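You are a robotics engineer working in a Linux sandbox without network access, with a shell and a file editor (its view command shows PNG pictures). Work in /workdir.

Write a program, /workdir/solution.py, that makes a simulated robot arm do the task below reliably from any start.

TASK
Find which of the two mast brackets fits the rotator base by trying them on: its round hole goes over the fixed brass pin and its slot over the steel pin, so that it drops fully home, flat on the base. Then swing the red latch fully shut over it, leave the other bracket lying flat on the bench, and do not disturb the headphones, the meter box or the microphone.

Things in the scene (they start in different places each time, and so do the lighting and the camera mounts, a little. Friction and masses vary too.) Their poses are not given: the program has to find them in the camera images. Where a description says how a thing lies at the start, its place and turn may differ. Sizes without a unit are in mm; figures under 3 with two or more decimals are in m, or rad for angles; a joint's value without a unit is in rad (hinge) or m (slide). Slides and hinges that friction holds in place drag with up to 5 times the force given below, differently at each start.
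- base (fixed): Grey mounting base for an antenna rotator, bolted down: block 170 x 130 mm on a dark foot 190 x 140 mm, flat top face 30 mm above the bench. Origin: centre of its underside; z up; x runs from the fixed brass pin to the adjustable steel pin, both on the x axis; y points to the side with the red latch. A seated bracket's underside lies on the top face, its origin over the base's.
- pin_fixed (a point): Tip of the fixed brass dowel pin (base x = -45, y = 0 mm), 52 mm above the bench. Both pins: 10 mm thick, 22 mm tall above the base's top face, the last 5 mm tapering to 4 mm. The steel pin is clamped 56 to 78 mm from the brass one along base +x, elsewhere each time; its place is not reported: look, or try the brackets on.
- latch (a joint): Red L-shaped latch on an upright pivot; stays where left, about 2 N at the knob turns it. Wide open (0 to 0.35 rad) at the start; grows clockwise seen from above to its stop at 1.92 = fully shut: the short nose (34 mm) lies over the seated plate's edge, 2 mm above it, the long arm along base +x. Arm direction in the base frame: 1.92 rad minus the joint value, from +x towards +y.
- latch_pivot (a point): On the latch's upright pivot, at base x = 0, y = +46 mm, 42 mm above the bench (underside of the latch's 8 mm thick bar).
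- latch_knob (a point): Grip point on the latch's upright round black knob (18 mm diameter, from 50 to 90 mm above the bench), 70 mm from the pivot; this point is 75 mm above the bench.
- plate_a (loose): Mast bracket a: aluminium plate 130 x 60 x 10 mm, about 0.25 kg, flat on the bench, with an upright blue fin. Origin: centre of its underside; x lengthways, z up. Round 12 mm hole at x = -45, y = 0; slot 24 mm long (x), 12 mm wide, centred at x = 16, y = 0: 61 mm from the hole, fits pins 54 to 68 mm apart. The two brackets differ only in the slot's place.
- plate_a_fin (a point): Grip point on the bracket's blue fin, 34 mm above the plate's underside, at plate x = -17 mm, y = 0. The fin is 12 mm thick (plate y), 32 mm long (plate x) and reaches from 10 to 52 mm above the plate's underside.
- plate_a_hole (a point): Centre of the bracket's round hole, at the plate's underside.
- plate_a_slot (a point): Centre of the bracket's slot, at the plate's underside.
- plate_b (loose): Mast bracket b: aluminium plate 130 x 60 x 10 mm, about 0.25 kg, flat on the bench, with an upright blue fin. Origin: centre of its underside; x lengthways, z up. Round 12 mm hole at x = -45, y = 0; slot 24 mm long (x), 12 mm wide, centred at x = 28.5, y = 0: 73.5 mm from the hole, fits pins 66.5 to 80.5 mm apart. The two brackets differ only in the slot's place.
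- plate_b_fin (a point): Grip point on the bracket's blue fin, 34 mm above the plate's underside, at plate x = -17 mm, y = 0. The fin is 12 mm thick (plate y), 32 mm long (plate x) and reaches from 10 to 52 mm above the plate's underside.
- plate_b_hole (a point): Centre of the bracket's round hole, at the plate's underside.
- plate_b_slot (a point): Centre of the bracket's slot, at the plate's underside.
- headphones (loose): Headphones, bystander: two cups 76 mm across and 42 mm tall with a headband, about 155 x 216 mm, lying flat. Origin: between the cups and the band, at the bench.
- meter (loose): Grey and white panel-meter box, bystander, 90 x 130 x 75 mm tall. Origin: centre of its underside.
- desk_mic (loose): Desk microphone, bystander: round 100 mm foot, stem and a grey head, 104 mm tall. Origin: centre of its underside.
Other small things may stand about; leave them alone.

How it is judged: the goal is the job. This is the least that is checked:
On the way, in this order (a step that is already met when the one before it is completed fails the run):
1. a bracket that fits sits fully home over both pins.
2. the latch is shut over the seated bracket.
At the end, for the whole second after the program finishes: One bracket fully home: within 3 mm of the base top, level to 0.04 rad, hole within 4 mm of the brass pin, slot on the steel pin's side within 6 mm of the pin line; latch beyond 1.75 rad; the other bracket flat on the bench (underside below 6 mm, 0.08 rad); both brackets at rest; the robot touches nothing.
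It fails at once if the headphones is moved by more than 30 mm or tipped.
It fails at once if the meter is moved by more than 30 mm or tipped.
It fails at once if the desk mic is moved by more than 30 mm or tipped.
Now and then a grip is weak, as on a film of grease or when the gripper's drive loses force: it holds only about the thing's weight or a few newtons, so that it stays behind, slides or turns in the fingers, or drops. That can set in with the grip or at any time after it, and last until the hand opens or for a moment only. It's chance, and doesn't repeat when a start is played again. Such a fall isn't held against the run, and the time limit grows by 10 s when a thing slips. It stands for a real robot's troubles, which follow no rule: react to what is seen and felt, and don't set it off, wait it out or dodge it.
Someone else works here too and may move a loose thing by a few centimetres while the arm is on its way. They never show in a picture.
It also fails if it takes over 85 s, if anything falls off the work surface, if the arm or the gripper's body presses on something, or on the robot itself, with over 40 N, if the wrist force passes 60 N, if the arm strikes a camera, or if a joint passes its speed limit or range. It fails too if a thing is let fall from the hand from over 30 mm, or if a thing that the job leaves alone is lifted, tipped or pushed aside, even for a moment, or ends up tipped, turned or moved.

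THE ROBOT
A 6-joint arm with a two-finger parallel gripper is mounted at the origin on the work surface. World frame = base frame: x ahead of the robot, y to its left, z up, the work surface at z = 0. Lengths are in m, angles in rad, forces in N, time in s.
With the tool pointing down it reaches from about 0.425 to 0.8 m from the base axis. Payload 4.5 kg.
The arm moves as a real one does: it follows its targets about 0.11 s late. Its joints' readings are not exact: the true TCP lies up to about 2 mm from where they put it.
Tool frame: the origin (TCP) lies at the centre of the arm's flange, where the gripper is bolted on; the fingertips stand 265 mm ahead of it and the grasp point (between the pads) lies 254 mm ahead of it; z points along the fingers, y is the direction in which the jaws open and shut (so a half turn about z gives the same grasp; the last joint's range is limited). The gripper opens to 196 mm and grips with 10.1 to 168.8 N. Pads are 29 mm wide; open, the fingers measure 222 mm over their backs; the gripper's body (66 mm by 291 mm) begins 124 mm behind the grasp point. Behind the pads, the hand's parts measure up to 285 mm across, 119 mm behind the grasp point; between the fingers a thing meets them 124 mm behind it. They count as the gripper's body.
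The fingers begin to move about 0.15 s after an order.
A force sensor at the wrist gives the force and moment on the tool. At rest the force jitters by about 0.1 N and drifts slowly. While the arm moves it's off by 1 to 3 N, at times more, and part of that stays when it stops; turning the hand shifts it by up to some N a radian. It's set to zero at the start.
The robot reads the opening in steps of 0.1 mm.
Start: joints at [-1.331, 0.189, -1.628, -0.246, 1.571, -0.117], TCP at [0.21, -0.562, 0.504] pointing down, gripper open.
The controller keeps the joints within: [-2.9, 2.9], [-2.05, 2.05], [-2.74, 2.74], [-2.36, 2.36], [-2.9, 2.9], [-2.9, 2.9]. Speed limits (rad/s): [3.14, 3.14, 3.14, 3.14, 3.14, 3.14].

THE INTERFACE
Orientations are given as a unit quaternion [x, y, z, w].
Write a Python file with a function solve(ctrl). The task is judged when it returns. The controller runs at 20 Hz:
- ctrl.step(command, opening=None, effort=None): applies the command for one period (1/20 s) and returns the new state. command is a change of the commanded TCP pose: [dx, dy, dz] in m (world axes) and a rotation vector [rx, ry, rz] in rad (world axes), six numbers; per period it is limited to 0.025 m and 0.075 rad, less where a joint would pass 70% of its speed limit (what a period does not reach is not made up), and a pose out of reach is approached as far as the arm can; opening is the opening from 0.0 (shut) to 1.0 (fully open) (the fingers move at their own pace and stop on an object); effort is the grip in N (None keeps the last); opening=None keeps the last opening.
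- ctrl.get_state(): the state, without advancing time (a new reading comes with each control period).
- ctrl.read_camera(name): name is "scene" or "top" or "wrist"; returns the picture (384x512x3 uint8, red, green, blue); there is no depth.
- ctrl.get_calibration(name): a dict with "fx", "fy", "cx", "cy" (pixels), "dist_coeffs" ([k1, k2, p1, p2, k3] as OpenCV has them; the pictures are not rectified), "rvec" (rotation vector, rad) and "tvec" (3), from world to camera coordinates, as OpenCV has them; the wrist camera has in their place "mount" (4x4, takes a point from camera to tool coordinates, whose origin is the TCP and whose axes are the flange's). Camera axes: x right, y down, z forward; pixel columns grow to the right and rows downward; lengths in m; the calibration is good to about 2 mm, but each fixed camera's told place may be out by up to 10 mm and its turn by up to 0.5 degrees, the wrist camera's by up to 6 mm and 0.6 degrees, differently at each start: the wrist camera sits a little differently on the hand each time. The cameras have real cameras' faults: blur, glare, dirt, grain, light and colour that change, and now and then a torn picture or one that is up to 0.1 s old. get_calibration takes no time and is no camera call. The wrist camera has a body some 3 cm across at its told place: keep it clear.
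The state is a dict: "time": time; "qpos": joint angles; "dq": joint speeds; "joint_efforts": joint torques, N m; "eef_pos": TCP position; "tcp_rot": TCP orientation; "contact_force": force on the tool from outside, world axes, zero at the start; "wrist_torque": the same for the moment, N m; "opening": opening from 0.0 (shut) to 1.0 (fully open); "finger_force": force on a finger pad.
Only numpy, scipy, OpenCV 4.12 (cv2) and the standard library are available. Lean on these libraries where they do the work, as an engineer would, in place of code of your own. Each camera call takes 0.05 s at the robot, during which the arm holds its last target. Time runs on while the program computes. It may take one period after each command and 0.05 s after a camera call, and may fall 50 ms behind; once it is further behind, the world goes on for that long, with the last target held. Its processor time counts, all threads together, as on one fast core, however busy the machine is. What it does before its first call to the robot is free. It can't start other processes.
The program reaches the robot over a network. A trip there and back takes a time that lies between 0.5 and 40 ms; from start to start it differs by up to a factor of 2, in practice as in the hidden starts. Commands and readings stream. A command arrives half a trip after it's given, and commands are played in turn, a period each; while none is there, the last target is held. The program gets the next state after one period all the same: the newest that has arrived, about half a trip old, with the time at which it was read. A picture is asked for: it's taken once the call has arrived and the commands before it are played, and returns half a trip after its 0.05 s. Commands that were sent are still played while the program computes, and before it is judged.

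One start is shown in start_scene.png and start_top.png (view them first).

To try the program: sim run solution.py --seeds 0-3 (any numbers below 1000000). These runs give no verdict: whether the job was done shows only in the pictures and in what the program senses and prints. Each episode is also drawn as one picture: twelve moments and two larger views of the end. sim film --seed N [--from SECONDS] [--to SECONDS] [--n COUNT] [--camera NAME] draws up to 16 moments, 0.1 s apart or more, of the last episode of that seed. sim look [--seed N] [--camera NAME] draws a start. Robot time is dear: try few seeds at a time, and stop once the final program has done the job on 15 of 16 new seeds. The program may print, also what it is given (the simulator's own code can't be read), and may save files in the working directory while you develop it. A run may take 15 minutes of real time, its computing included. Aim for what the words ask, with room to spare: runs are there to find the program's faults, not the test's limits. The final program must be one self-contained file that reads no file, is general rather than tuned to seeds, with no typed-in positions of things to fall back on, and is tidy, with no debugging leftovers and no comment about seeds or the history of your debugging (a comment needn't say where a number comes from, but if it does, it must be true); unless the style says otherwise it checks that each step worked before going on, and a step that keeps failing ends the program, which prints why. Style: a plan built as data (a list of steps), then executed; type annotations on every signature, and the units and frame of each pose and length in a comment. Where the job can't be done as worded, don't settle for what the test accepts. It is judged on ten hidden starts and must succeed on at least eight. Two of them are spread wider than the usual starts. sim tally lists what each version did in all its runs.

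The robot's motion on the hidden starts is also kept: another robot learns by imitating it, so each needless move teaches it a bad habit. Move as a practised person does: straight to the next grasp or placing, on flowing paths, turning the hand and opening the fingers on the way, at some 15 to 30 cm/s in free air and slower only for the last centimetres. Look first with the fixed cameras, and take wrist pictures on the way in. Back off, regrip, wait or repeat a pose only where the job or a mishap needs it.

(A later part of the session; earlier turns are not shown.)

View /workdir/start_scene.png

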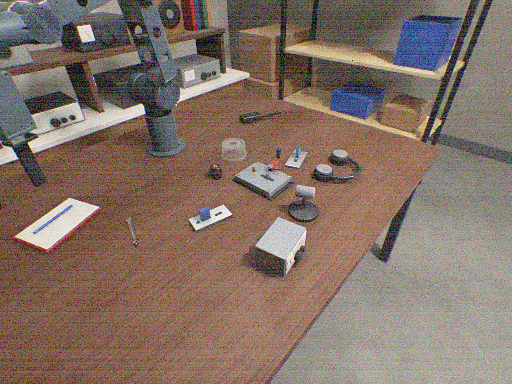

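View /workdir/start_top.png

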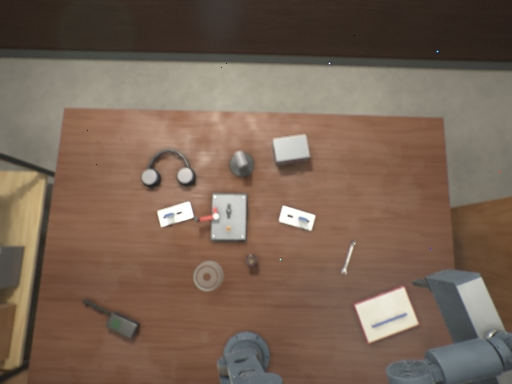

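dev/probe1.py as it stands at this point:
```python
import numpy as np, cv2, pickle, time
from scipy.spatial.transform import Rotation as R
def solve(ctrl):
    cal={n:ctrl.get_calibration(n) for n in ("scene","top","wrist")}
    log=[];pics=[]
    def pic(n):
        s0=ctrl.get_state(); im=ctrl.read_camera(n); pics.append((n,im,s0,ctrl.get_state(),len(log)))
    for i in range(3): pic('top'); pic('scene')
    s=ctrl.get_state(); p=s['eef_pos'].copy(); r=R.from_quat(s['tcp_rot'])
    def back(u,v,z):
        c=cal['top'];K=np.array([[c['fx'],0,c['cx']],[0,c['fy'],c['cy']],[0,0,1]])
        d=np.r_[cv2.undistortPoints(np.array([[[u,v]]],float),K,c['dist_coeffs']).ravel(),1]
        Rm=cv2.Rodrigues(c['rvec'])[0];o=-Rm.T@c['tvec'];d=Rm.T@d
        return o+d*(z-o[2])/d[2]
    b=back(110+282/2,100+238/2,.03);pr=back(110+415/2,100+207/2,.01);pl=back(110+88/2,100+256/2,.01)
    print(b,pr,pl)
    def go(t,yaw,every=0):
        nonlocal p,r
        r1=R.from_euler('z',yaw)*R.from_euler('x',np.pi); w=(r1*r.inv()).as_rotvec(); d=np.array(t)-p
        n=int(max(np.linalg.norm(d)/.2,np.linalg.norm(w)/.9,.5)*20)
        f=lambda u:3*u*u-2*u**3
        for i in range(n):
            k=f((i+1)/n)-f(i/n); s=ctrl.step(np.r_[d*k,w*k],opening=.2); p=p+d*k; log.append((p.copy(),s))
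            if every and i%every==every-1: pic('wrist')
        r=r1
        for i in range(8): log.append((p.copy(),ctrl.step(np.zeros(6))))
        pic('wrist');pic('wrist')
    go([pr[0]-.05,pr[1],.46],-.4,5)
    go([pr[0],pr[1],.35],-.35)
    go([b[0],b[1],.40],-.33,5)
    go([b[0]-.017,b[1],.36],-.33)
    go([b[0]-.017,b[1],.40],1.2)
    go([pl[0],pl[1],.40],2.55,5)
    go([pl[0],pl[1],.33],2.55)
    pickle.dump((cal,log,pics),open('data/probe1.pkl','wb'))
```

```bash
cd /workdir; cat > dev/vision.py <<'E'
from __future__ import annotations

from dataclasses import dataclass, field
from typing import Any, Callable, Sequence

import cv2
import numpy as np
from scipy.ndimage import gaussian_filter1d
from scipy.spatial.transform import Rotation

Array = np.ndarray

# ---------------------------------------------------------------- the parts (m, rad)
# Base frame
BASE_SIZE = (0.170, 0.130)
BASE_TOP = 0.030
PIN_TIP = 0.052
BRASS_X = -0.045
PIN_GAPS = np.arange(0.056, 0.0781, 0.001)  # possible distances between the pins
TRACK = (-0.007, 0.051, 0.006)  # dark track of the steel pin: x from, x to, half width
CLAMP_HALF = 0.010  # dark square under the steel pin
PIVOT = np.array([0.0, 0.046, 0.0])
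LATCH_TOP = 0.050
LATCH_HALF = 0.007
KNOB_RADIUS = 0.070
KNOB_Z = 0.075
LATCH_STOP = 1.92
# Plate frame
PLATE_SIZE = (0.130, 0.060)
PLATE_TOP = 0.010
HOLE_X = -0.045
SLOT_X = {"a": 0.016, "b": 0.0285}
FITS = {"a": (0.054, 0.068), "b": (0.0665, 0.0805)}  # pin distances that each bracket takes
FIN = np.array([-0.017, 0.0, 0.034])
# Tool frame
GRASP_DEPTH = 0.254
STROKE = 0.196


# ---------------------------------------------------------------- geometry
def pose(xyz: Sequence[float], yaw: float = 0.0) -> Array:
    """4x4 transform: a turn about z (rad) and a shift (m)."""
    c, s = np.cos(yaw), np.sin(yaw)
    return np.array([[c, -s, 0, xyz[0]], [s, c, 0, xyz[1]], [0, 0, 1, xyz[2]], [0, 0, 0, 1.0]])


def rigid(rotation: Rotation, xyz: Sequence[float]) -> Array:
    """4x4 transform from a rotation and a shift (m)."""
    out = pose(xyz)
    out[:3, :3] = rotation.as_matrix()
    return out


def apply(transform: Array, points: Array) -> Array:
    return np.asarray(points) @ transform[:3, :3].T + transform[:3, 3]


def yaw_of(transform: Array) -> float:
    return float(np.arctan2(transform[1, 0], transform[0, 0]))


def wrap(angle: float) -> float:
    return (angle + np.pi) % (2 * np.pi) - np.pi


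def box(x: Sequence[float], y: Sequence[float], z: Sequence[float]) -> Array:
    """Corners (m) of an axis-aligned box, or of a rectangle if z has one value."""
    return np.array([[a, b, c] for a in x for b in y for c in z])


def disc(x: float, radius: float, z: Sequence[float]) -> Array:
    """Rim points (m) of an upright cylinder on the x axis."""
    turn = np.linspace(0, 2 * np.pi, 12, endpoint=False)
    return np.array([[x + radius * np.cos(a), radius * np.sin(a), c] for a in turn for c in z])


def rim(x: Sequence[float], y: Sequence[float], z: float, sign: float = 1.0) -> Array:
    """Edge samples of a level rectangle: rows of point (m) and unit normal towards the darker side."""
    rows = []
    for axis, along, across in ((0, x, y), (1, y, x)):
        count = max(1, round((along[1] - along[0]) / 0.008))
        for u in np.linspace(along[0], along[1], 2 * count + 1)[1::2]:
            for side, v in zip((-sign, sign), across):
                rows.append([u, v, z, 0, side, 0] if axis == 0 else [v, u, z, side, 0, 0])
    return np.array(rows, float)


def outline(size: Sequence[float], z: float) -> Array:
    return rim((-size[0] / 2, size[0] / 2), (-size[1] / 2, size[1] / 2), z)


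BASE_EDGES = outline(BASE_SIZE, BASE_TOP)
PLATE_EDGES = outline(PLATE_SIZE, PLATE_TOP)


# ---------------------------------------------------------------- pictures
@dataclass
class View:
    """An undistorted picture and where it was taken from."""
    rgb: Array
    matrix: Array  # 3x3 camera matrix, pixels
    camera: Array  # camera pose in the world frame, m
    clear: Array  # 1 where the picture shows the scene, 0 where the hand or its load is in the way
    metal: Array = field(init=False)  # high on bare metal, low on wood and in shadow

    def __post_init__(self) -> None:
        self.metal = self.rgb[..., 2] - 0.4 * self.rgb[..., 0]

    def projection(self, frame: Array) -> Array:
        """3x4 matrix from points in `frame` (m) to pixels."""
        return self.matrix @ (np.linalg.inv(self.camera) @ frame)[:3]

    def pixels(self, frame: Array, points: Array) -> Array:
        matrix = self.projection(frame)
        image = points @ matrix[:, :3].T + matrix[:, 3]
        return image[..., :2] / image[..., 2:]

    def homography(self, frame: Array, half: Sequence[float], cell: float) -> tuple[Array, tuple[int, int]]:
        """Map from a grid (cell, half extents in m) on the xy plane of `frame` to pixels; the grid's size."""
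        nx, ny = round(half[0] / cell), round(half[1] / cell)
        grid = np.array([[cell, 0, -nx * cell], [0, cell, -ny * cell], [0, 0, 0], [0, 0, 1]])
        return self.projection(frame) @ grid, (2 * nx + 1, 2 * ny + 1)

    def overhead(self, layer: Array, frame: Array, half: Sequence[float], cell: float) -> Array:
        """A layer of the picture, resampled on the xy plane of `frame`."""
        matrix, size = self.homography(frame, half, cell)
        return cv2.warpPerspective(layer, matrix, size, flags=cv2.INTER_LINEAR | cv2.WARP_INVERSE_MAP)

    def hide(self, frame: Array, corners: Array, margin: int) -> None:
        """Mark a convex body (corners in `frame`, m; margin in pixels) as being in the way."""
        hull = cv2.convexHull(np.round(self.pixels(frame, corners)).astype(np.int32))
        cv2.fillConvexPoly(self.clear, hull, 0.0)
        cv2.polylines(self.clear, [hull], True, 0.0, 2 * margin)

    def pixel_size(self, frame: Array) -> float:
        """Width of a pixel at the origin of `frame`, m."""
        return float((np.linalg.inv(self.camera) @ frame)[2, 3] / self.matrix[0, 0])


def sample(layer: Array, pixels: Array) -> Array:
    return cv2.remap(layer, pixels.astype(np.float32), None, cv2.INTER_LINEAR)


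def search_outline(view: View, size: Sequence[float], top: float, centre: Array, reach: float,
                   yaws: Array, cell: float, count: int = 1) -> list[tuple[float, Array]]:
    """Scores (0..1) and world poses of the best bright rectangles (size, face height `top`, m)
    within `reach` (m) of `centre` (world, m), tried at `yaws` (world, rad) on a grid of `cell` (m)."""
    hx, hy, n = round(size[0] / 2 / cell), round(size[1] / 2 / cell), round(reach / cell)
    half = ((n + hx + 2) * cell, (n + hy + 2) * cell)
    smooth = cv2.GaussianBlur(view.metal, (0, 0), max(0.6, 0.7 * cell / view.pixel_size(pose(centre))))
    found = []
    for yaw in yaws:
        frame = pose(centre + [0, 0, top], yaw)
        patch = view.overhead(smooth, frame, half, cell)
        clear = cv2.erode(view.overhead(view.clear, frame, half, cell), None)
        gx, gy = cv2.Sobel(patch, -1, 1, 0, scale=1 / 8), cv2.Sobel(patch, -1, 0, 1, scale=1 / 8)
        gain = clear / (np.sqrt(gx * gx + gy * gy) + 4.0)
        sides = []
        for slope, kernel, dx, dy in ((gx, (1, 2 * hy - 1), hx, 0), (gy, (2 * hx - 1, 1), 0, hy)):
            seen = cv2.blur(clear, kernel)
            mean = cv2.blur(slope * gain, kernel)
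            for sign in (1, -1):
                x, y = hx + 2 - sign * dx, hy + 2 - sign * dy
                cut = np.s_[y:y + 2 * n + 1, x:x + 2 * n + 1]
                sides.append((sign * mean[cut] + 0.1 * np.maximum(1 - 2 * seen[cut], 0) ) / np.maximum(seen[cut], 0.5))
        score = 0.7 * np.mean(sides, axis=0) + 0.3 * np.min(sides, axis=0)
        for _ in range(count):
            _, best, _, (x, y) = cv2.minMaxLoc(score)
            found.append((best, pose(centre, yaw) @ pose([(x - n) * cell, (y - n) * cell, 0])))
            cv2.circle(score, (x, y), 2 * hy, -1.0, -1)
    kept: list[tuple[float, Array]] = []
    for score, place in sorted(found, key=lambda item: -item[0]):
        if all(np.linalg.norm(place[:2, 3] - other[:2, 3]) > 0.9 * size[1] for _, other in kept):
            kept.append((score, place))
    return kept[:count]


@dataclass
class Fit:
    frame: Array  # pose in the world frame, m
    support: float  # share of the visible edge samples that agree with it
    spread: Array  # standard deviations in its own frame: x, y, z (m), roll, pitch, yaw (rad)


def fit_edges(view: View, edges: Array, guess: Array, sigma: Sequence[float],
              reaches: Sequence[float] = (5, 3, 2), signed: bool = True) -> Fit:
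    """Fit a model's edges to the picture, from `guess` (world pose) with the prior deviations `sigma`
    (model frame: x, y, z in m, roll, pitch, yaw in rad), looking `reaches` pixels to either side."""
    points, normals = edges[:, :3], edges[:, 3:]
    tangents = np.cross(normals, [0, 0, 1])
    stretch = points[:, None] + tangents[:, None] * np.linspace(-0.003, 0.003, 5)[:, None]
    motions = np.stack([np.broadcast_to(axis, points.shape) for axis in np.eye(3)]
                       + [np.cross(axis, points) for axis in np.eye(3)], axis=1)
    prior = np.diag(1 / np.square(np.r_[sigma, 0.4]))  # the last unknown is the bloom of bright faces, pixels
    state, frame = np.zeros(7), guess
    for reach in reaches:
        centre, strip = view.pixels(frame, points), view.pixels(frame, stretch)
        along = strip[:, -1] - strip[:, 0]
        normal = along[:, ::-1] * [1, -1] / np.linalg.norm(along, axis=1, keepdims=True)
        normal *= np.sign(np.sum(normal * (view.pixels(frame, points + 1e-3 * normals) - centre), axis=1))[:, None]
        offsets = np.arange(-reach - 2, reach + 2.1, 0.5)
        grid = (strip[:, :, None] + normal[:, None, None] * offsets[:, None]).reshape(len(points), -1, 2)
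        visible = sample(view.clear, grid).min(axis=1) > 0.99
        profile = sample(view.metal, grid).reshape(len(points), 5, -1).mean(axis=1)
        fall = -2 * gaussian_filter1d(profile, 1.4, axis=1, order=1, mode="nearest")
        fall = fall if signed else np.abs(fall)
        peak = 4 + np.argmax((fall * np.exp(-0.5 * (offsets / (1.2 * reach)) ** 2))[:, 4:-4], axis=1)
        before, at, after = (fall[np.arange(len(points)), peak + k] for k in (-1, 0, 1))
        bend = before - 2 * at + after
        shift = offsets[peak] + np.clip(0.25 * (before - after) / np.minimum(bend, -1e-6), -0.5, 0.5)
        strength = np.clip((at - 1.0) / 5.0, 0, 1) * visible * (bend < 0)
        flow = (view.pixels(frame, points[:, None] + 1e-4 * motions) - centre[:, None]) / 1e-4
        jacobian = np.c_[np.einsum("nkd,nd->nk", flow, normal), np.ones(len(points))]
        target = shift + jacobian[:, :6] @ state[:6]
        for scale in np.geomspace(reach, 0.6, 6):
            weight = strength / (1 + ((target - jacobian @ state) / scale) ** 2) ** 2 / 0.6 ** 2
            information = jacobian.T @ (jacobian * weight[:, None]) + prior
            state = np.linalg.solve(information, jacobian.T @ (weight * target))
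        frame = guess @ rigid(Rotation.from_rotvec(state[3:6]), state[:3])
    agree = (strength > 0.2) & (np.abs(target - jacobian @ state) < 0.9)
    return Fit(frame, agree.sum() / max(visible.sum(), 12), np.sqrt(np.diag(np.linalg.inv(information)))[:6])


def marking_misfits(view: View, frame: Array, top: float, half: Sequence[float],
                    drawings: Sequence[Sequence[Sequence[Array]]]) -> Array:
    """How badly each drawing explains a face (height `top`, half extents, m, in `frame`); lower is better.
    A drawing is a list of paints, a paint a list of convex bodies; later paints cover earlier ones.
    Each paint's colour is fitted, and must be darker in red than the face."""
    cell = max(0.001, view.pixel_size(frame) / 3)
    plane = frame @ pose([0, 0, top])
    matrix, size = view.homography(plane, half, cell)
    seen = view.overhead(view.clear, plane, half, cell).ravel() > 0.99
    if seen.mean() < 0.6:
        return np.zeros(len(drawings))
    colours = view.overhead(view.rgb, plane, half, cell).reshape(-1, 3)[seen]
    ramps = np.indices(size[::-1]).reshape(2, -1).T[seen] / size[0]
    to_grid = np.linalg.inv(matrix)
    blur = 1.0 * view.pixel_size(frame) / cell
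    errors = []
    for drawing in drawings:
        canvas = np.zeros((size[1] * 3, size[0] * 3), np.uint8)
        for index, paint in enumerate(drawing, 1):
            for body in paint:
                corners = cv2.perspectiveTransform(view.pixels(frame, body)[None], to_grid)[0]
                hull = cv2.convexHull(np.round((3 * corners + 1) * 16).astype(np.int32))
                cv2.fillConvexPoly(canvas, hull, index, shift=4)
        masks = [cv2.GaussianBlur(cv2.resize(np.float32(canvas == index), size, interpolation=cv2.INTER_AREA),
                                  (0, 0), blur).ravel()[seen] for index in range(1, len(drawing) + 1)]
        design = np.column_stack([np.ones(len(ramps)), ramps] + masks)
        for _ in range(2):
            tint = np.linalg.solve(design.T @ design + 1e-3 * np.eye(design.shape[1]), design.T @ colours)
            error = np.mean((colours - design @ tint) ** 2)
            design[:, 3:] *= tint[3:, 0] < 0
        errors.append(error + 4.0)
    return np.log(errors / np.min(errors))


HALF_TURN = pose([0, 0, 0], np.pi)


def plate_drawing(kind: str) -> list[list[Array]]:
    slot = box((SLOT_X[kind] - 0.012, SLOT_X[kind] + 0.012), (-0.006, 0.006), [PLATE_TOP])
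    fin = ((FIN[0] - 0.016, FIN[0] + 0.016), (-0.006, 0.006))
    return [[slot, disc(HOLE_X, 0.006, [PLATE_TOP])], [box(*fin, (PLATE_TOP, 0.052))], [box(*fin, [0.052])]]


def plate_misfits(view: View, frame: Array) -> Array:
    """Misfits [as posed, turned by half a turn] x [bracket a, bracket b]."""
    drawings = [[[apply(turn, body) for body in paint] for paint in plate_drawing(kind)]
                for turn in (np.eye(4), HALF_TURN) for kind in SLOT_X]
    return marking_misfits(view, frame, PLATE_TOP, (0.057, 0.020), drawings).reshape(2, 2)


def base_drawing(gap: float) -> list[list[Array]]:
    x = BRASS_X + gap
    return [[box(TRACK[:2], (-TRACK[2], TRACK[2]), [BASE_TOP])],
            [box((x - CLAMP_HALF, x + CLAMP_HALF), (-CLAMP_HALF, CLAMP_HALF), [BASE_TOP])],
            [np.r_[disc(x, 0.005, (BASE_TOP, PIN_TIP - 0.005)), disc(x, 0.002, [PIN_TIP])]]]


def gap_misfits(view: View, base: Array) -> Array:
    """Misfit of each of PIN_GAPS."""
    middle = pose([np.mean(TRACK[:2]), 0, 0])
    drawings = [[[body - middle[:3, 3] for body in paint] for paint in base_drawing(gap)] for gap in PIN_GAPS]
    return marking_misfits(view, base @ middle, BASE_TOP, (0.038, 0.020), drawings)


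def latch_frame(base: Array, angle: float) -> Array:
    """World pose of the latch at a joint value (rad): origin under the pivot, x along the long arm."""
    return base @ pose(PIVOT, LATCH_STOP - angle)


def find_latch(view: View, base: Array) -> tuple[float, float]:
    """Joint value of the latch (rad), and how much redder than its surroundings it looks there."""
    red = view.rgb[..., 0] - 1.6 * view.rgb[..., 1] + 0.6 * view.rgb[..., 2]
    long_arm = np.array([[x, 0, LATCH_TOP] for x in np.linspace(0.014, 0.056, 12)])
    nose = np.array([[0, -y, LATCH_TOP] for y in np.linspace(0.014, 0.031, 6)])
    across = np.r_[[[0, 1, 0]] * 12, [[1, 0, 0]] * 6]
    points = np.r_[long_arm, nose][:, None] + across[:, None] * np.array([-12, -9, -5, 0, 5, 9, 12])[:, None] / 1000
    angles = np.arange(-0.1, LATCH_STOP + 0.15, 0.02)
    scores = []
    for angle in angles:
        grid = view.pixels(latch_frame(base, angle), points)
        seen = sample(view.clear, grid).min(axis=1) > 0.99
        contrast = sample(red, grid) @ np.array([-0.25, -0.25, 1 / 3, 1 / 3, 1 / 3, -0.25, -0.25])
        scores.append(contrast @ seen / max(seen.sum(), 9))
    best = int(np.argmax(gaussian_filter1d(scores, 1.5)))
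    return float(np.clip(angles[best], 0, LATCH_STOP)), float(scores[best])


def make_view(picture: Array, calibration: dict[str, Any], camera: Array) -> View:
    matrix = np.array([[calibration["fx"], 0, calibration["cx"]], [0, calibration["fy"], calibration["cy"]], [0, 0, 1]])
    rgb = cv2.undistort(picture, matrix, np.asarray(calibration["dist_coeffs"])).astype(np.float32)
    clear = np.zeros(rgb.shape[:2], np.float32)
    clear[4:-4, 4:-4] = 1
    return View(rgb, matrix, camera, clear)
E
cat > dev/t_top.py <<'E'
import sys,pickle,time; sys.path.insert(0,'dev')
from vision import *
cal=pickle.load(open('data/probe1.pkl','rb'))[0]
def cam(c): return np.linalg.inv(rigid(Rotation.from_rotvec(c['rvec']),c['tvec']))
tiles=[]
for s in range(60):
    im=cv2.imread(f'data/look_top_{s}.png')[...,::-1].copy()
    t=time.time()
    v=make_view(im,cal['top'],cam(cal['top']))
    C=np.array([.55,0,0]);Y=np.arange(0,np.pi,np.pi/36)
    B=search_outline(v,BASE_SIZE,BASE_TOP,C,.3,Y,.004,3)
    P=search_outline(v,PLATE_SIZE,PLATE_TOP,C,.55,Y,.004,4)
    t1=time.time()-t
    fb=fit_edges(v,BASE_EDGES,B[0][1],[.01,.01,.01,1e-4,1e-4,.1],(2,2))
    l=[find_latch(v,fb.frame@T) for T in (np.eye(4),HALF_TURN)]
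    k=int(l[1][1]>l[0][1]); base=fb.frame@(HALF_TURN if k else np.eye(4))
    g=gap_misfits(v,base)
    out=f"{s} t{t1:.2f} B {[round(b[0],2) for b in B]} P {[round(b[0],2) for b in P]} sup {fb.support:.2f} {base[:2,3].round(2)} yaw {yaw_of(base):.2f} latch {l[k][0]:.2f} {l[k][1]:.0f}/{l[1-k][1]:.0f} gap {PIN_GAPS[g.argmin()]*1000:.0f} ({g.max():.2f})"
    row=[v.overhead(v.rgb,base@pose([0,0,.03]),(.1,.05),.001)]
    cv2.line(row[0],(int(100+1000*(PIN_GAPS[g.argmin()]-.045)),70),(int(100+1000*(PIN_GAPS[g.argmin()]-.045)),100),(0,255,0))
    for sc,p in P[:2]:
        f=fit_edges(v,PLATE_EDGES,p,[.01,.01,.01,1e-4,1e-4,.1],(2,2))
        m=plate_misfits(v,f.frame); i,j=np.unravel_index(m.argmin(),m.shape)
        fr=f.frame@(HALF_TURN if i else np.eye(4))
        out+=f" | {fr[:2,3].round(2)} {yaw_of(fr):.1f} {'ab'[j]} {m[i,1-j]:.2f} flip {m[1-i].min():.2f}"
        row.append(v.overhead(v.rgb,fr@pose([0,0,.01]),(.08,.05),.001)); cv2.putText(row[-1],f"{s}{'ab'[j]}",(2,14),0,.5,(0,255,0))
    print(out,round(time.time()-t,2)); tiles.append(np.hstack(row))
cv2.imwrite('pics/m.png',np.vstack([np.hstack(tiles[i:i+4]) for i in range(0,60,4)])[...,::-1].clip(0,255).astype(np.uint8))
E
OPENBLAS_NUM_THREADS=1 OPENCV_FOR_THREADS_NUM=1 python3 dev/t_top.py
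```

View /workdir/pics/m.png

```text
0 t0.74 B [0.82, 0.38, 0.34] P [0.88, 0.8, 0.52, 0.48] sup 0.97 [ 0.5  -0.01] yaw -0.39 latch 0.30 32/0 gap 74 (1.11) | [ 0.56 -0.27] -0.4 a 1.39 flip 1.44 | [0.47 0.36] 2.5 b 0.35 flip 0.65 0.87
1 t0.65 B [0.84, 0.33, 0.3] P [0.86, 0.84, 0.52, 0.51] sup 0.97 [ 0.54 -0.04] yaw 0.37 latch 0.16 42/0 gap 64 (0.87) | [ 0.6  -0.26] 2.3 a 1.29 flip 0.90 | [0.36 0.31] 2.8 b 0.98 flip 1.36 0.75
2 t0.63 B [0.83, 0.39, 0.37] P [0.88, 0.84, 0.56, 0.55] sup 0.97 [0.5  0.07] yaw -0.35 latch 0.28 38/3 gap 69 (0.67) | [0.48 0.29] 2.5 b 0.34 flip 0.42 | [ 0.53 -0.26] -0.1 a 0.42 flip 0.70 0.71
3 t0.76 B [0.82, 0.38, 0.34] P [0.86, 0.85, 0.56, 0.54] sup 0.96 [ 0.59 -0.02] yaw 0.03 latch 0.14 43/0 gap 59 (0.88) | [0.41 0.29] -1.4 a 0.53 flip 0.33 | [ 0.56 -0.27] -1.5 b 0.44 flip 0.53 0.89
4 t0.78 B [0.79, 0.35, 0.32] P [0.85, 0.85, 0.51, 0.48] sup 0.95 [0.49 0.02] yaw -0.36 latch 0.12 46/0 gap 69 (0.96) | [ 0.54 -0.37] 2.9 a 2.11 flip 2.16 | [0.48 0.3 ] 0.2 b 0.70 flip 1.00 0.93
5 t0.63 B [0.84, 0.33, 0.32] P [0.86, 0.58, 0.52, 0.5] sup 0.97 [ 0.63 -0.05] yaw -0.17 latch 0.16 35/0 gap 59 (1.23) | [ 0.49 -0.32] -1.1 a 1.18 flip 1.24 | [0.43 0.34] -0.5 b 0.19 flip 0.24 0.68
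6 t0.40 B [0.82, 0.4, 0.37] P [0.85, 0.85, 0.49, 0.48] sup 0.93 [0.48 0.07] yaw -0.12 latch 0.20 43/2 gap 78 (0.73) | [ 0.46 -0.19] -0.2 b 1.56 flip 1.62 | [0.42 0.31] 2.7 a 1.21 flip 1.28 0.49
7 t0.41 B [0.84, 0.39, 0.31] P [0.87, 0.86, 0.53, 0.52] sup 0.96 [ 0.62 -0.04] yaw -0.26 latch 0.30 41/0 gap 62 (1.21) | [0.5  0.18] -0.9 a 0.59 flip 0.74 | [ 0.5  -0.26] 1.7 b 0.61 flip 0.63 0.48
8 t0.48 B [0.79, 0.34, 0.31] P [0.86, 0.86, 0.54, 0.53] sup 0.96 [0.49 0.04] yaw 0.19 latch 0.10 47/1 gap 75 (1.89) | [ 0.53 -0.17] -2.4 b 1.20 flip 1.62 | [0.42 0.27] 1.5 a 1.04 flip 1.05 0.55
9 t0.44 B [0.86, 0.45, 0.38] P [0.85, 0.84, 0.56, 0.55] sup 0.97 [0.47 0.03] yaw 0.23 latch 0.36 20/3 gap 63 (0.41) | [ 0.46 -0.16] -1.8 b 0.76 flip 0.58 | [0.52 0.18] -2.8 a 0.44 flip 0.32 0.5
10 t0.46 B [0.81, 0.44, 0.33] P [0.88, 0.86, 0.5, 0.5] sup 0.96 [0.67 0.03] yaw -0.32 latch 0.02 44/1 gap 66 (0.53) | [ 0.48 -0.28] 1.1 b 0.78 flip 1.25 | [0.45 0.2 ] -1.7 a 0.68 flip 0.13 0.52
11 t0.44 B [0.73, 0.42, 0.38] P [0.8, 0.8, 0.48, 0.45] sup 0.96 [0.48 0.01] yaw -0.38 latch 0.32 39/0 gap 60 (0.96) | [0.54 0.3 ] -1.1 b 0.79 flip 1.24 | [ 0.53 -0.39] -2.6 a 1.10 flip 1.28 0.5
12 t0.42 B [0.84, 0.35, 0.32] P [0.86, 0.85, 0.53, 0.51] sup 0.96 [0.56 0.05] yaw -0.28 latch 0.06 47/1 gap 64 (0.53) | [0.46 0.27] -0.5 a 1.39 flip 1.55 | [ 0.44 -0.23] 2.5 b 0.56 flip 0.50 0.48
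13 t0.44 B [0.76, 0.34, 0.34] P [0.84, 0.8, 0.48, 0.46] sup 0.97 [ 0.62 -0.04] yaw -0.19 latch 0.30 27/2 gap 58 (0.92) | [ 0.53 -0.31] -2.0 a 1.33 flip 1.15 | [0.56 0.32] -0.3 b 0.21 flip 0.34 0.49
14 t0.38 B [0.81, 0.43, 0.31] P [0.86, 0.84, 0.55, 0.47] sup 0.95 [0.65 0.02] yaw 0.26 latch 0.18 40/0 gap 71 (0.97) | [0.6  0.22] 1.7 a 0.86 flip 0.52 | [ 0.47 -0.19] 1.8 b 0.64 flip 0.53 0.45
15 t0.70 B [0.79, 0.34, 0.34] P [0.87, 0.85, 0.54, 0.49] sup 0.95 [ 0.5  -0.08] yaw -0.39 latch 0.04 44/1 gap 68 (1.21) | [0.43 0.24] -1.3 a 1.45 flip 1.33 | [ 0.5  -0.32] -0.1 b 0.43 flip 0.64 0.79
16 t0.78 B [0.84, 0.45, 0.35] P [0.86, 0.85, 0.53, 0.48] sup 0.95 [ 0.57 -0.01] yaw -0.11 latch 0.00 44/5 gap 70 (0.88) | [ 0.62 -0.19] -2.9 b 0.69 flip 0.73 | [0.5  0.18] -2.9 a 1.09 flip 1.15 0.92
17 t0.81 B [0.83, 0.39, 0.3] P [0.82, 0.77, 0.53, 0.52] sup 0.97 [ 0.55 -0.02] yaw -0.13 latch 0.12 44/0 gap 61 (1.33) | [ 0.49 -0.35] 1.3 b 1.70 flip 1.71 | [0.4  0.31] 0.7 a 0.27 flip 0.28 0.87
18 t0.68 B [0.84, 0.36, 0.35] P [0.86, 0.84, 0.5, 0.45] sup 0.96 [0.57 0.07] yaw -0.37 latch 0.20 23/0 gap 76 (0.11) | [ 0.51 -0.21] -1.2 a 0.87 flip 0.64 | [0.4  0.33] -1.8 b 0.67 flip 0.21 0.76
19 t0.37 B [0.8, 0.41, 0.35] P [0.87, 0.86, 0.51, 0.5] sup 0.96 [0.51 0.04] yaw -0.36 latch 0.22 36/0 gap 62 (0.52) | [ 0.52 -0.19] 2.5 b 0.53 flip 0.56 | [0.55 0.29] 1.8 a 1.89 flip 2.03 0.42
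20 t0.39 B [0.83, 0.51, 0.36] P [0.87, 0.86, 0.58, 0.49] sup 0.95 [0.55 0.04] yaw 0.01 latch 0.00 47/1 gap 65 (0.82) | [0.6  0.23] -0.8 b 1.09 flip 1.68 | [ 0.48 -0.2 ] 1.5 a 1.72 flip 1.53 0.46
21 t0.49 B [0.85, 0.32, 0.28] P [0.86, 0.86, 0.55, 0.54] sup 0.97 [0.59 0.03] yaw -0.32 latch 0.34 31/0 gap 67 (0.72) | [0.44 0.27] -1.5 a 0.77 flip 0.52 | [ 0.55 -0.35] 0.7 b 1.76 flip 2.24 0.55
22 t0.46 B [0.77, 0.33, 0.32] P [0.86, 0.82, 0.58, 0.5] sup 0.96 [0.57 0.06] yaw 0.12 latch 0.30 44/0 gap 66 (1.09) | [0.52 0.22] -2.7 b 1.03 flip 1.60 | [ 0.45 -0.24] 2.5 a 0.91 flip 0.92 0.53
23 t0.46 B [0.81, 0.38, 0.37] P [0.88, 0.86, 0.52, 0.51] sup 0.96 [0.55 0.03] yaw -0.34 latch 0.28 37/0 gap 69 (0.85) | [ 0.58 -0.31] 2.2 b 0.46 flip 0.35 | [0.57 0.26] -1.6 a 0.68 flip 0.49 0.52
24 t0.49 B [0.79, 0.5, 0.31] P [0.88, 0.84, 0.5, 0.5] sup 0.95 [ 0.58 -0.12] yaw -0.03 latch 0.20 43/0 gap 69 (0.29) | [0.57 0.21] 1.8 a 0.47 flip 0.50 | [ 0.47 -0.25] -0.3 b 0.87 flip 1.18 0.54
25 t0.43 B [0.85, 0.37, 0.34] P [0.87, 0.84, 0.56, 0.55] sup 0.95 [0.55 0.  ] yaw -0.09 latch 0.04 39/2 gap 56 (0.90) | [0.53 0.35] -3.1 a 1.10 flip 1.03 | [ 0.5  -0.33] 0.5 b 0.41 flip 0.61 0.49
26 t0.43 B [0.83, 0.34, 0.31] P [0.86, 0.85, 0.48, 0.46] sup 0.97 [0.6 0. ] yaw 0.14 latch 0.18 42/0 gap 74 (1.06) | [ 0.56 -0.22] 1.3 a 0.81 flip 1.02 | [0.4  0.29] 0.0 b 0.89 flip 1.49 0.48
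27 t0.36 B [0.82, 0.34, 0.3] P [0.87, 0.82, 0.5, 0.49] sup 0.96 [ 0.54 -0.01] yaw -0.17 latch 0.26 41/0 gap 78 (1.00) | [0.55 0.32] -3.0 b 0.60 flip 1.05 | [ 0.45 -0.42] -2.6 a 0.69 flip 0.76 0.42
28 t0.43 B [0.74, 0.36, 0.28] P [0.85, 0.84, 0.5, 0.45] sup 0.93 [0.64 0.  ] yaw -0.40 latch 0.08 27/0 gap 58 (0.69) | [0.48 0.19] 2.4 b 1.11 flip 1.50 | [ 0.49 -0.36] 0.2 a 0.75 flip 0.89 0.5
29 t0.43 B [0.73, 0.29, 0.27] P [0.88, 0.82, 0.52, 0.5] sup 0.96 [ 0.47 -0.15] yaw -0.17 latch 0.00 55/0 gap 57 (0.48) | [0.48 0.37] -1.7 a 0.79 flip 0.24 | [ 0.41 -0.43] 0.2 b 1.44 flip 1.76 0.5
30 t0.45 B [0.82, 0.4, 0.35] P [0.86, 0.84, 0.52, 0.46] sup 0.96 [0.52 0.02] yaw 0.09 latch 0.30 37/1 gap 74 (1.11) | [ 0.37 -0.4 ] 2.8 b 0.53 flip 0.76 | [0.38 0.24] -1.2 a 2.57 flip 2.15 0.51
31 t0.34 B [0.81, 0.39, 0.34] P [0.85, 0.84, 0.55, 0.49] sup 0.93 [ 0.57 -0.1 ] yaw -0.06 latch 0.00 49/5 gap 71 (0.84) | [ 0.39 -0.39] 2.5 b 0.56 flip 0.63 | [0.52 0.35] 0.6 a 1.36 flip 1.47 0.39
32 t0.36 B [0.67, 0.37, 0.27] P [0.8, 0.79, 0.43, 0.42] sup 0.95 [0.52 0.1 ] yaw -0.12 latch 0.34 21/0 gap 72 (1.03) | [0.56 0.32] 0.4 a 0.56 flip 0.63 | [ 0.64 -0.2 ] 2.0 b 1.92 flip 1.84 0.41
33 t0.36 B [0.78, 0.3, 0.28] P [0.85, 0.84, 0.46, 0.46] sup 0.96 [0.59 0.03] yaw -0.23 latch 0.10 51/0 gap 69 (0.94) | [0.53 0.25] 1.1 b 0.61 flip 0.49 | [ 0.49 -0.35] 0.3 a 1.75 flip 1.79 0.41
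34 t0.45 B [0.81, 0.33, 0.31] P [0.89, 0.85, 0.53, 0.48] sup 0.96 [0.49 0.12] yaw 0.09 latch 0.28 41/0 gap 68 (0.46) | [ 0.57 -0.27] -0.6 a 0.64 flip 0.79 | [0.52 0.39] -0.8 b 1.21 flip 1.95 0.51
35 t0.47 B [0.79, 0.37, 0.33] P [0.86, 0.86, 0.54, 0.45] sup 0.96 [0.55 0.05] yaw 0.36 latch 0.00 36/1 gap 61 (1.33) | [ 0.55 -0.32] -1.7 a 1.16 flip 1.32 | [0.47 0.34] -1.8 b 0.94 flip 0.46 0.54
36 t0.45 B [0.82, 0.35, 0.35] P [0.86, 0.86, 0.52, 0.51] sup 0.96 [ 0.6  -0.01] yaw -0.10 latch 0.18 46/1 gap 70 (1.08) | [ 0.6  -0.15] -0.3 b 1.07 flip 1.12 | [0.48 0.18] 1.9 a 0.96 flip 0.67 0.52
37 t0.40 B [0.86, 0.34, 0.32] P [0.83, 0.77, 0.53, 0.48] sup 0.96 [0.55 0.04] yaw 0.17 latch 0.18 23/1 gap 63 (0.51) | [ 0.44 -0.39] -1.5 a 0.90 flip 1.09 | [0.53 0.2 ] 3.0 b 0.18 flip 0.27 0.46
38 t0.43 B [0.81, 0.34, 0.3] P [0.87, 0.84, 0.51, 0.49] sup 0.95 [0.54 0.06] yaw 0.08 latch 0.00 35/0 gap 76 (1.09) | [0.48 0.34] 2.3 b 1.45 flip 1.61 | [ 0.47 -0.35] -2.5 a 0.62 flip 0.61 0.48
39 t0.36 B [0.77, 0.41, 0.32] P [0.86, 0.8, 0.51, 0.48] sup 0.96 [ 0.59 -0.07] yaw -0.16 latch 0.28 24/0 gap 68 (0.91) | [0.42 0.36] -2.4 a 1.50 flip 1.63 | [ 0.47 -0.18] -0.2 b 0.62 flip 0.70 0.42
40 t0.43 B [0.85, 0.37, 0.33] P [0.87, 0.82, 0.51, 0.51] sup 0.97 [ 0.49 -0.11] yaw -0.35 latch 0.32 46/1 gap 71 (1.07) | [ 0.42 -0.36] 0.8 b 1.12 flip 1.65 | [0.39 0.18] -1.1 a 0.70 flip 0.40 0.5
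41 t0.43 B [0.69, 0.41, 0.36] P [0.83, 0.77, 0.44, 0.43] sup 0.93 [0.52 0.09] yaw 0.26 latch 0.12 33/0 gap 75 (1.41) | [0.58 0.31] 2.4 b 0.59 flip 1.26 | [ 0.58 -0.17] -2.1 a 0.73 flip 0.54 0.49
42 t0.45 B [0.79, 0.4, 0.29] P [0.84, 0.83, 0.52, 0.5] sup 0.97 [ 0.6  -0.02] yaw 0.12 latch 0.36 33/0 gap 57 (1.34) | [0.52 0.27] 2.3 b 1.29 flip 1.58 | [ 0.51 -0.26] -1.9 a 0.64 flip 0.71 0.51
43 t0.47 B [0.81, 0.33, 0.33] P [0.85, 0.84, 0.54, 0.49] sup 0.97 [ 0.49 -0.07] yaw 0.25 latch 0.06 45/0 gap 69 (1.18) | [ 0.43 -0.28] -2.9 b 1.71 flip 2.15 | [0.39 0.29] 0.6 a 0.82 flip 0.55 0.52
44 t0.51 B [0.79, 0.38, 0.36] P [0.82, 0.81, 0.54, 0.52] sup 0.96 [ 0.5  -0.13] yaw 0.39 latch 0.30 40/0 gap 60 (0.99) | [ 0.51 -0.31] -0.9 a 0.84 flip 0.94 | [0.43 0.33] -3.1 b 0.37 flip 0.54 0.56
45 t0.40 B [0.84, 0.41, 0.33] P [0.84, 0.84, 0.51, 0.45] sup 0.97 [ 0.51 -0.14] yaw 0.24 latch 0.28 35/0 gap 67 (0.46) | [ 0.59 -0.3 ] -2.9 a 1.04 flip 1.01 | [0.44 0.33] -1.6 b 0.41 flip 0.36 0.46
46 t0.46 B [0.74, 0.32, 0.31] P [0.86, 0.81, 0.53, 0.46] sup 0.96 [ 0.5  -0.04] yaw 0.10 latch 0.00 38/0 gap 76 (0.93) | [ 0.59 -0.39] -1.9 b 2.12 flip 2.63 | [0.53 0.38] 0.6 a 0.50 flip 0.65 0.52
47 t0.35 B [0.73, 0.28, 0.26] P [0.84, 0.8, 0.5, 0.47] sup 0.93 [0.64 0.1 ] yaw -0.30 latch 0.08 26/0 gap 76 (1.16) | [0.57 0.4 ] 2.1 a 0.59 flip 0.89 | [ 0.51 -0.29] 1.4 b 1.26 flip 1.29 0.41
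48 t0.73 B [0.79, 0.29, 0.28] P [0.86, 0.85, 0.53, 0.52] sup 0.96 [0.5 0. ] yaw 0.12 latch 0.30 48/0 gap 69 (0.60) | [0.44 0.2 ] 2.0 a 0.49 flip 0.52 | [ 0.61 -0.21] -0.3 b 0.76 flip 1.04 0.82
49 t0.82 B [0.81, 0.34, 0.32] P [0.86, 0.84, 0.55, 0.54] sup 0.96 [ 0.61 -0.04] yaw 0.11 latch 0.00 49/0 gap 71 (0.72) | [0.48 0.35] 0.1 a 0.58 flip 1.04 | [ 0.56 -0.29] 1.5 b 1.11 flip 1.19 0.95
50 t0.77 B [0.78, 0.35, 0.31] P [0.86, 0.85, 0.51, 0.45] sup 0.97 [ 0.64 -0.1 ] yaw 0.37 latch 0.20 46/0 gap 63 (1.15) | [0.44 0.27] 2.3 b 1.37 flip 1.67 | [ 0.46 -0.23] 1.2 a 1.60 flip 1.46 0.85
51 t0.52 B [0.78, 0.29, 0.29] P [0.86, 0.86, 0.49, 0.48] sup 0.96 [ 0.67 -0.03] yaw -0.25 latch 0.06 42/0 gap 75 (1.12) | [0.54 0.41] -0.8 b 0.89 flip 1.73 | [ 0.42 -0.21] -0.6 a 1.19 flip 1.06 0.58
52 t0.41 B [0.8, 0.34, 0.32] P [0.87, 0.82, 0.51, 0.48] sup 0.96 [ 0.52 -0.01] yaw -0.40 latch 0.32 43/0 gap 69 (0.34) | [ 0.47 -0.33] 1.8 a 1.28 flip 0.44 | [0.49 0.26] -2.4 b 0.98 flip 1.17 0.46
53 t0.38 B [0.79, 0.31, 0.31] P [0.84, 0.83, 0.54, 0.49] sup 0.95 [0.58 0.05] yaw 0.36 latch 0.22 49/0 gap 59 (1.23) | [0.5  0.31] 0.3 b 1.79 flip 2.39 | [ 0.68 -0.21] -2.2 a 0.40 flip 0.55 0.43
54 t0.43 B [0.84, 0.38, 0.37] P [0.83, 0.82, 0.53, 0.45] sup 0.96 [ 0.63 -0.08] yaw 0.06 latch 0.28 18/0 gap 60 (0.46) | [ 0.44 -0.4 ] -0.1 b 0.68 flip 0.75 | [0.5 0.2] -2.2 a 0.78 flip 0.51 0.5
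55 t0.46 B [0.8, 0.46, 0.26] P [0.87, 0.86, 0.49, 0.48] sup 0.96 [ 0.59 -0.09] yaw -0.24 latch 0.26 46/1 gap 66 (0.89) | [0.43 0.36] -0.8 a 1.59 flip 1.70 | [ 0.56 -0.32] 1.6 b 1.10 flip 1.22 0.52
56 t0.45 B [0.84, 0.4, 0.32] P [0.83, 0.82, 0.52, 0.46] sup 0.96 [0.56 0.04] yaw 0.20 latch 0.14 17/0 gap 68 (0.12) | [ 0.54 -0.18] -2.4 a 0.62 flip 0.35 | [0.45 0.34] -1.2 b 0.39 flip 0.34 0.52
57 t0.49 B [0.79, 0.28, 0.28] P [0.86, 0.86, 0.48, 0.48] sup 0.96 [ 0.57 -0.11] yaw -0.13 latch 0.04 40/0 gap 66 (0.79) | [0.46 0.22] -1.8 b 0.51 flip 0.51 | [ 0.49 -0.37] 0.9 a 1.92 flip 2.22 0.55
58 t0.45 B [0.81, 0.3, 0.3] P [0.86, 0.85, 0.47, 0.45] sup 0.92 [0.58 0.05] yaw -0.26 latch 0.04 47/1 gap 74 (0.81) | [0.4  0.23] -2.9 a 1.48 flip 1.73 | [ 0.45 -0.29] -1.7 b 0.98 flip 1.22 0.51
59 t0.44 B [0.72, 0.29, 0.26] P [0.82, 0.81, 0.49, 0.48] sup 0.96 [0.57 0.  ] yaw -0.12 latch 0.06 29/0 gap 60 (1.15) | [ 0.37 -0.31] 3.1 b 1.07 flip 1.46 | [0.38 0.32] -2.9 a 1.59 flip 1.43 0.5
```

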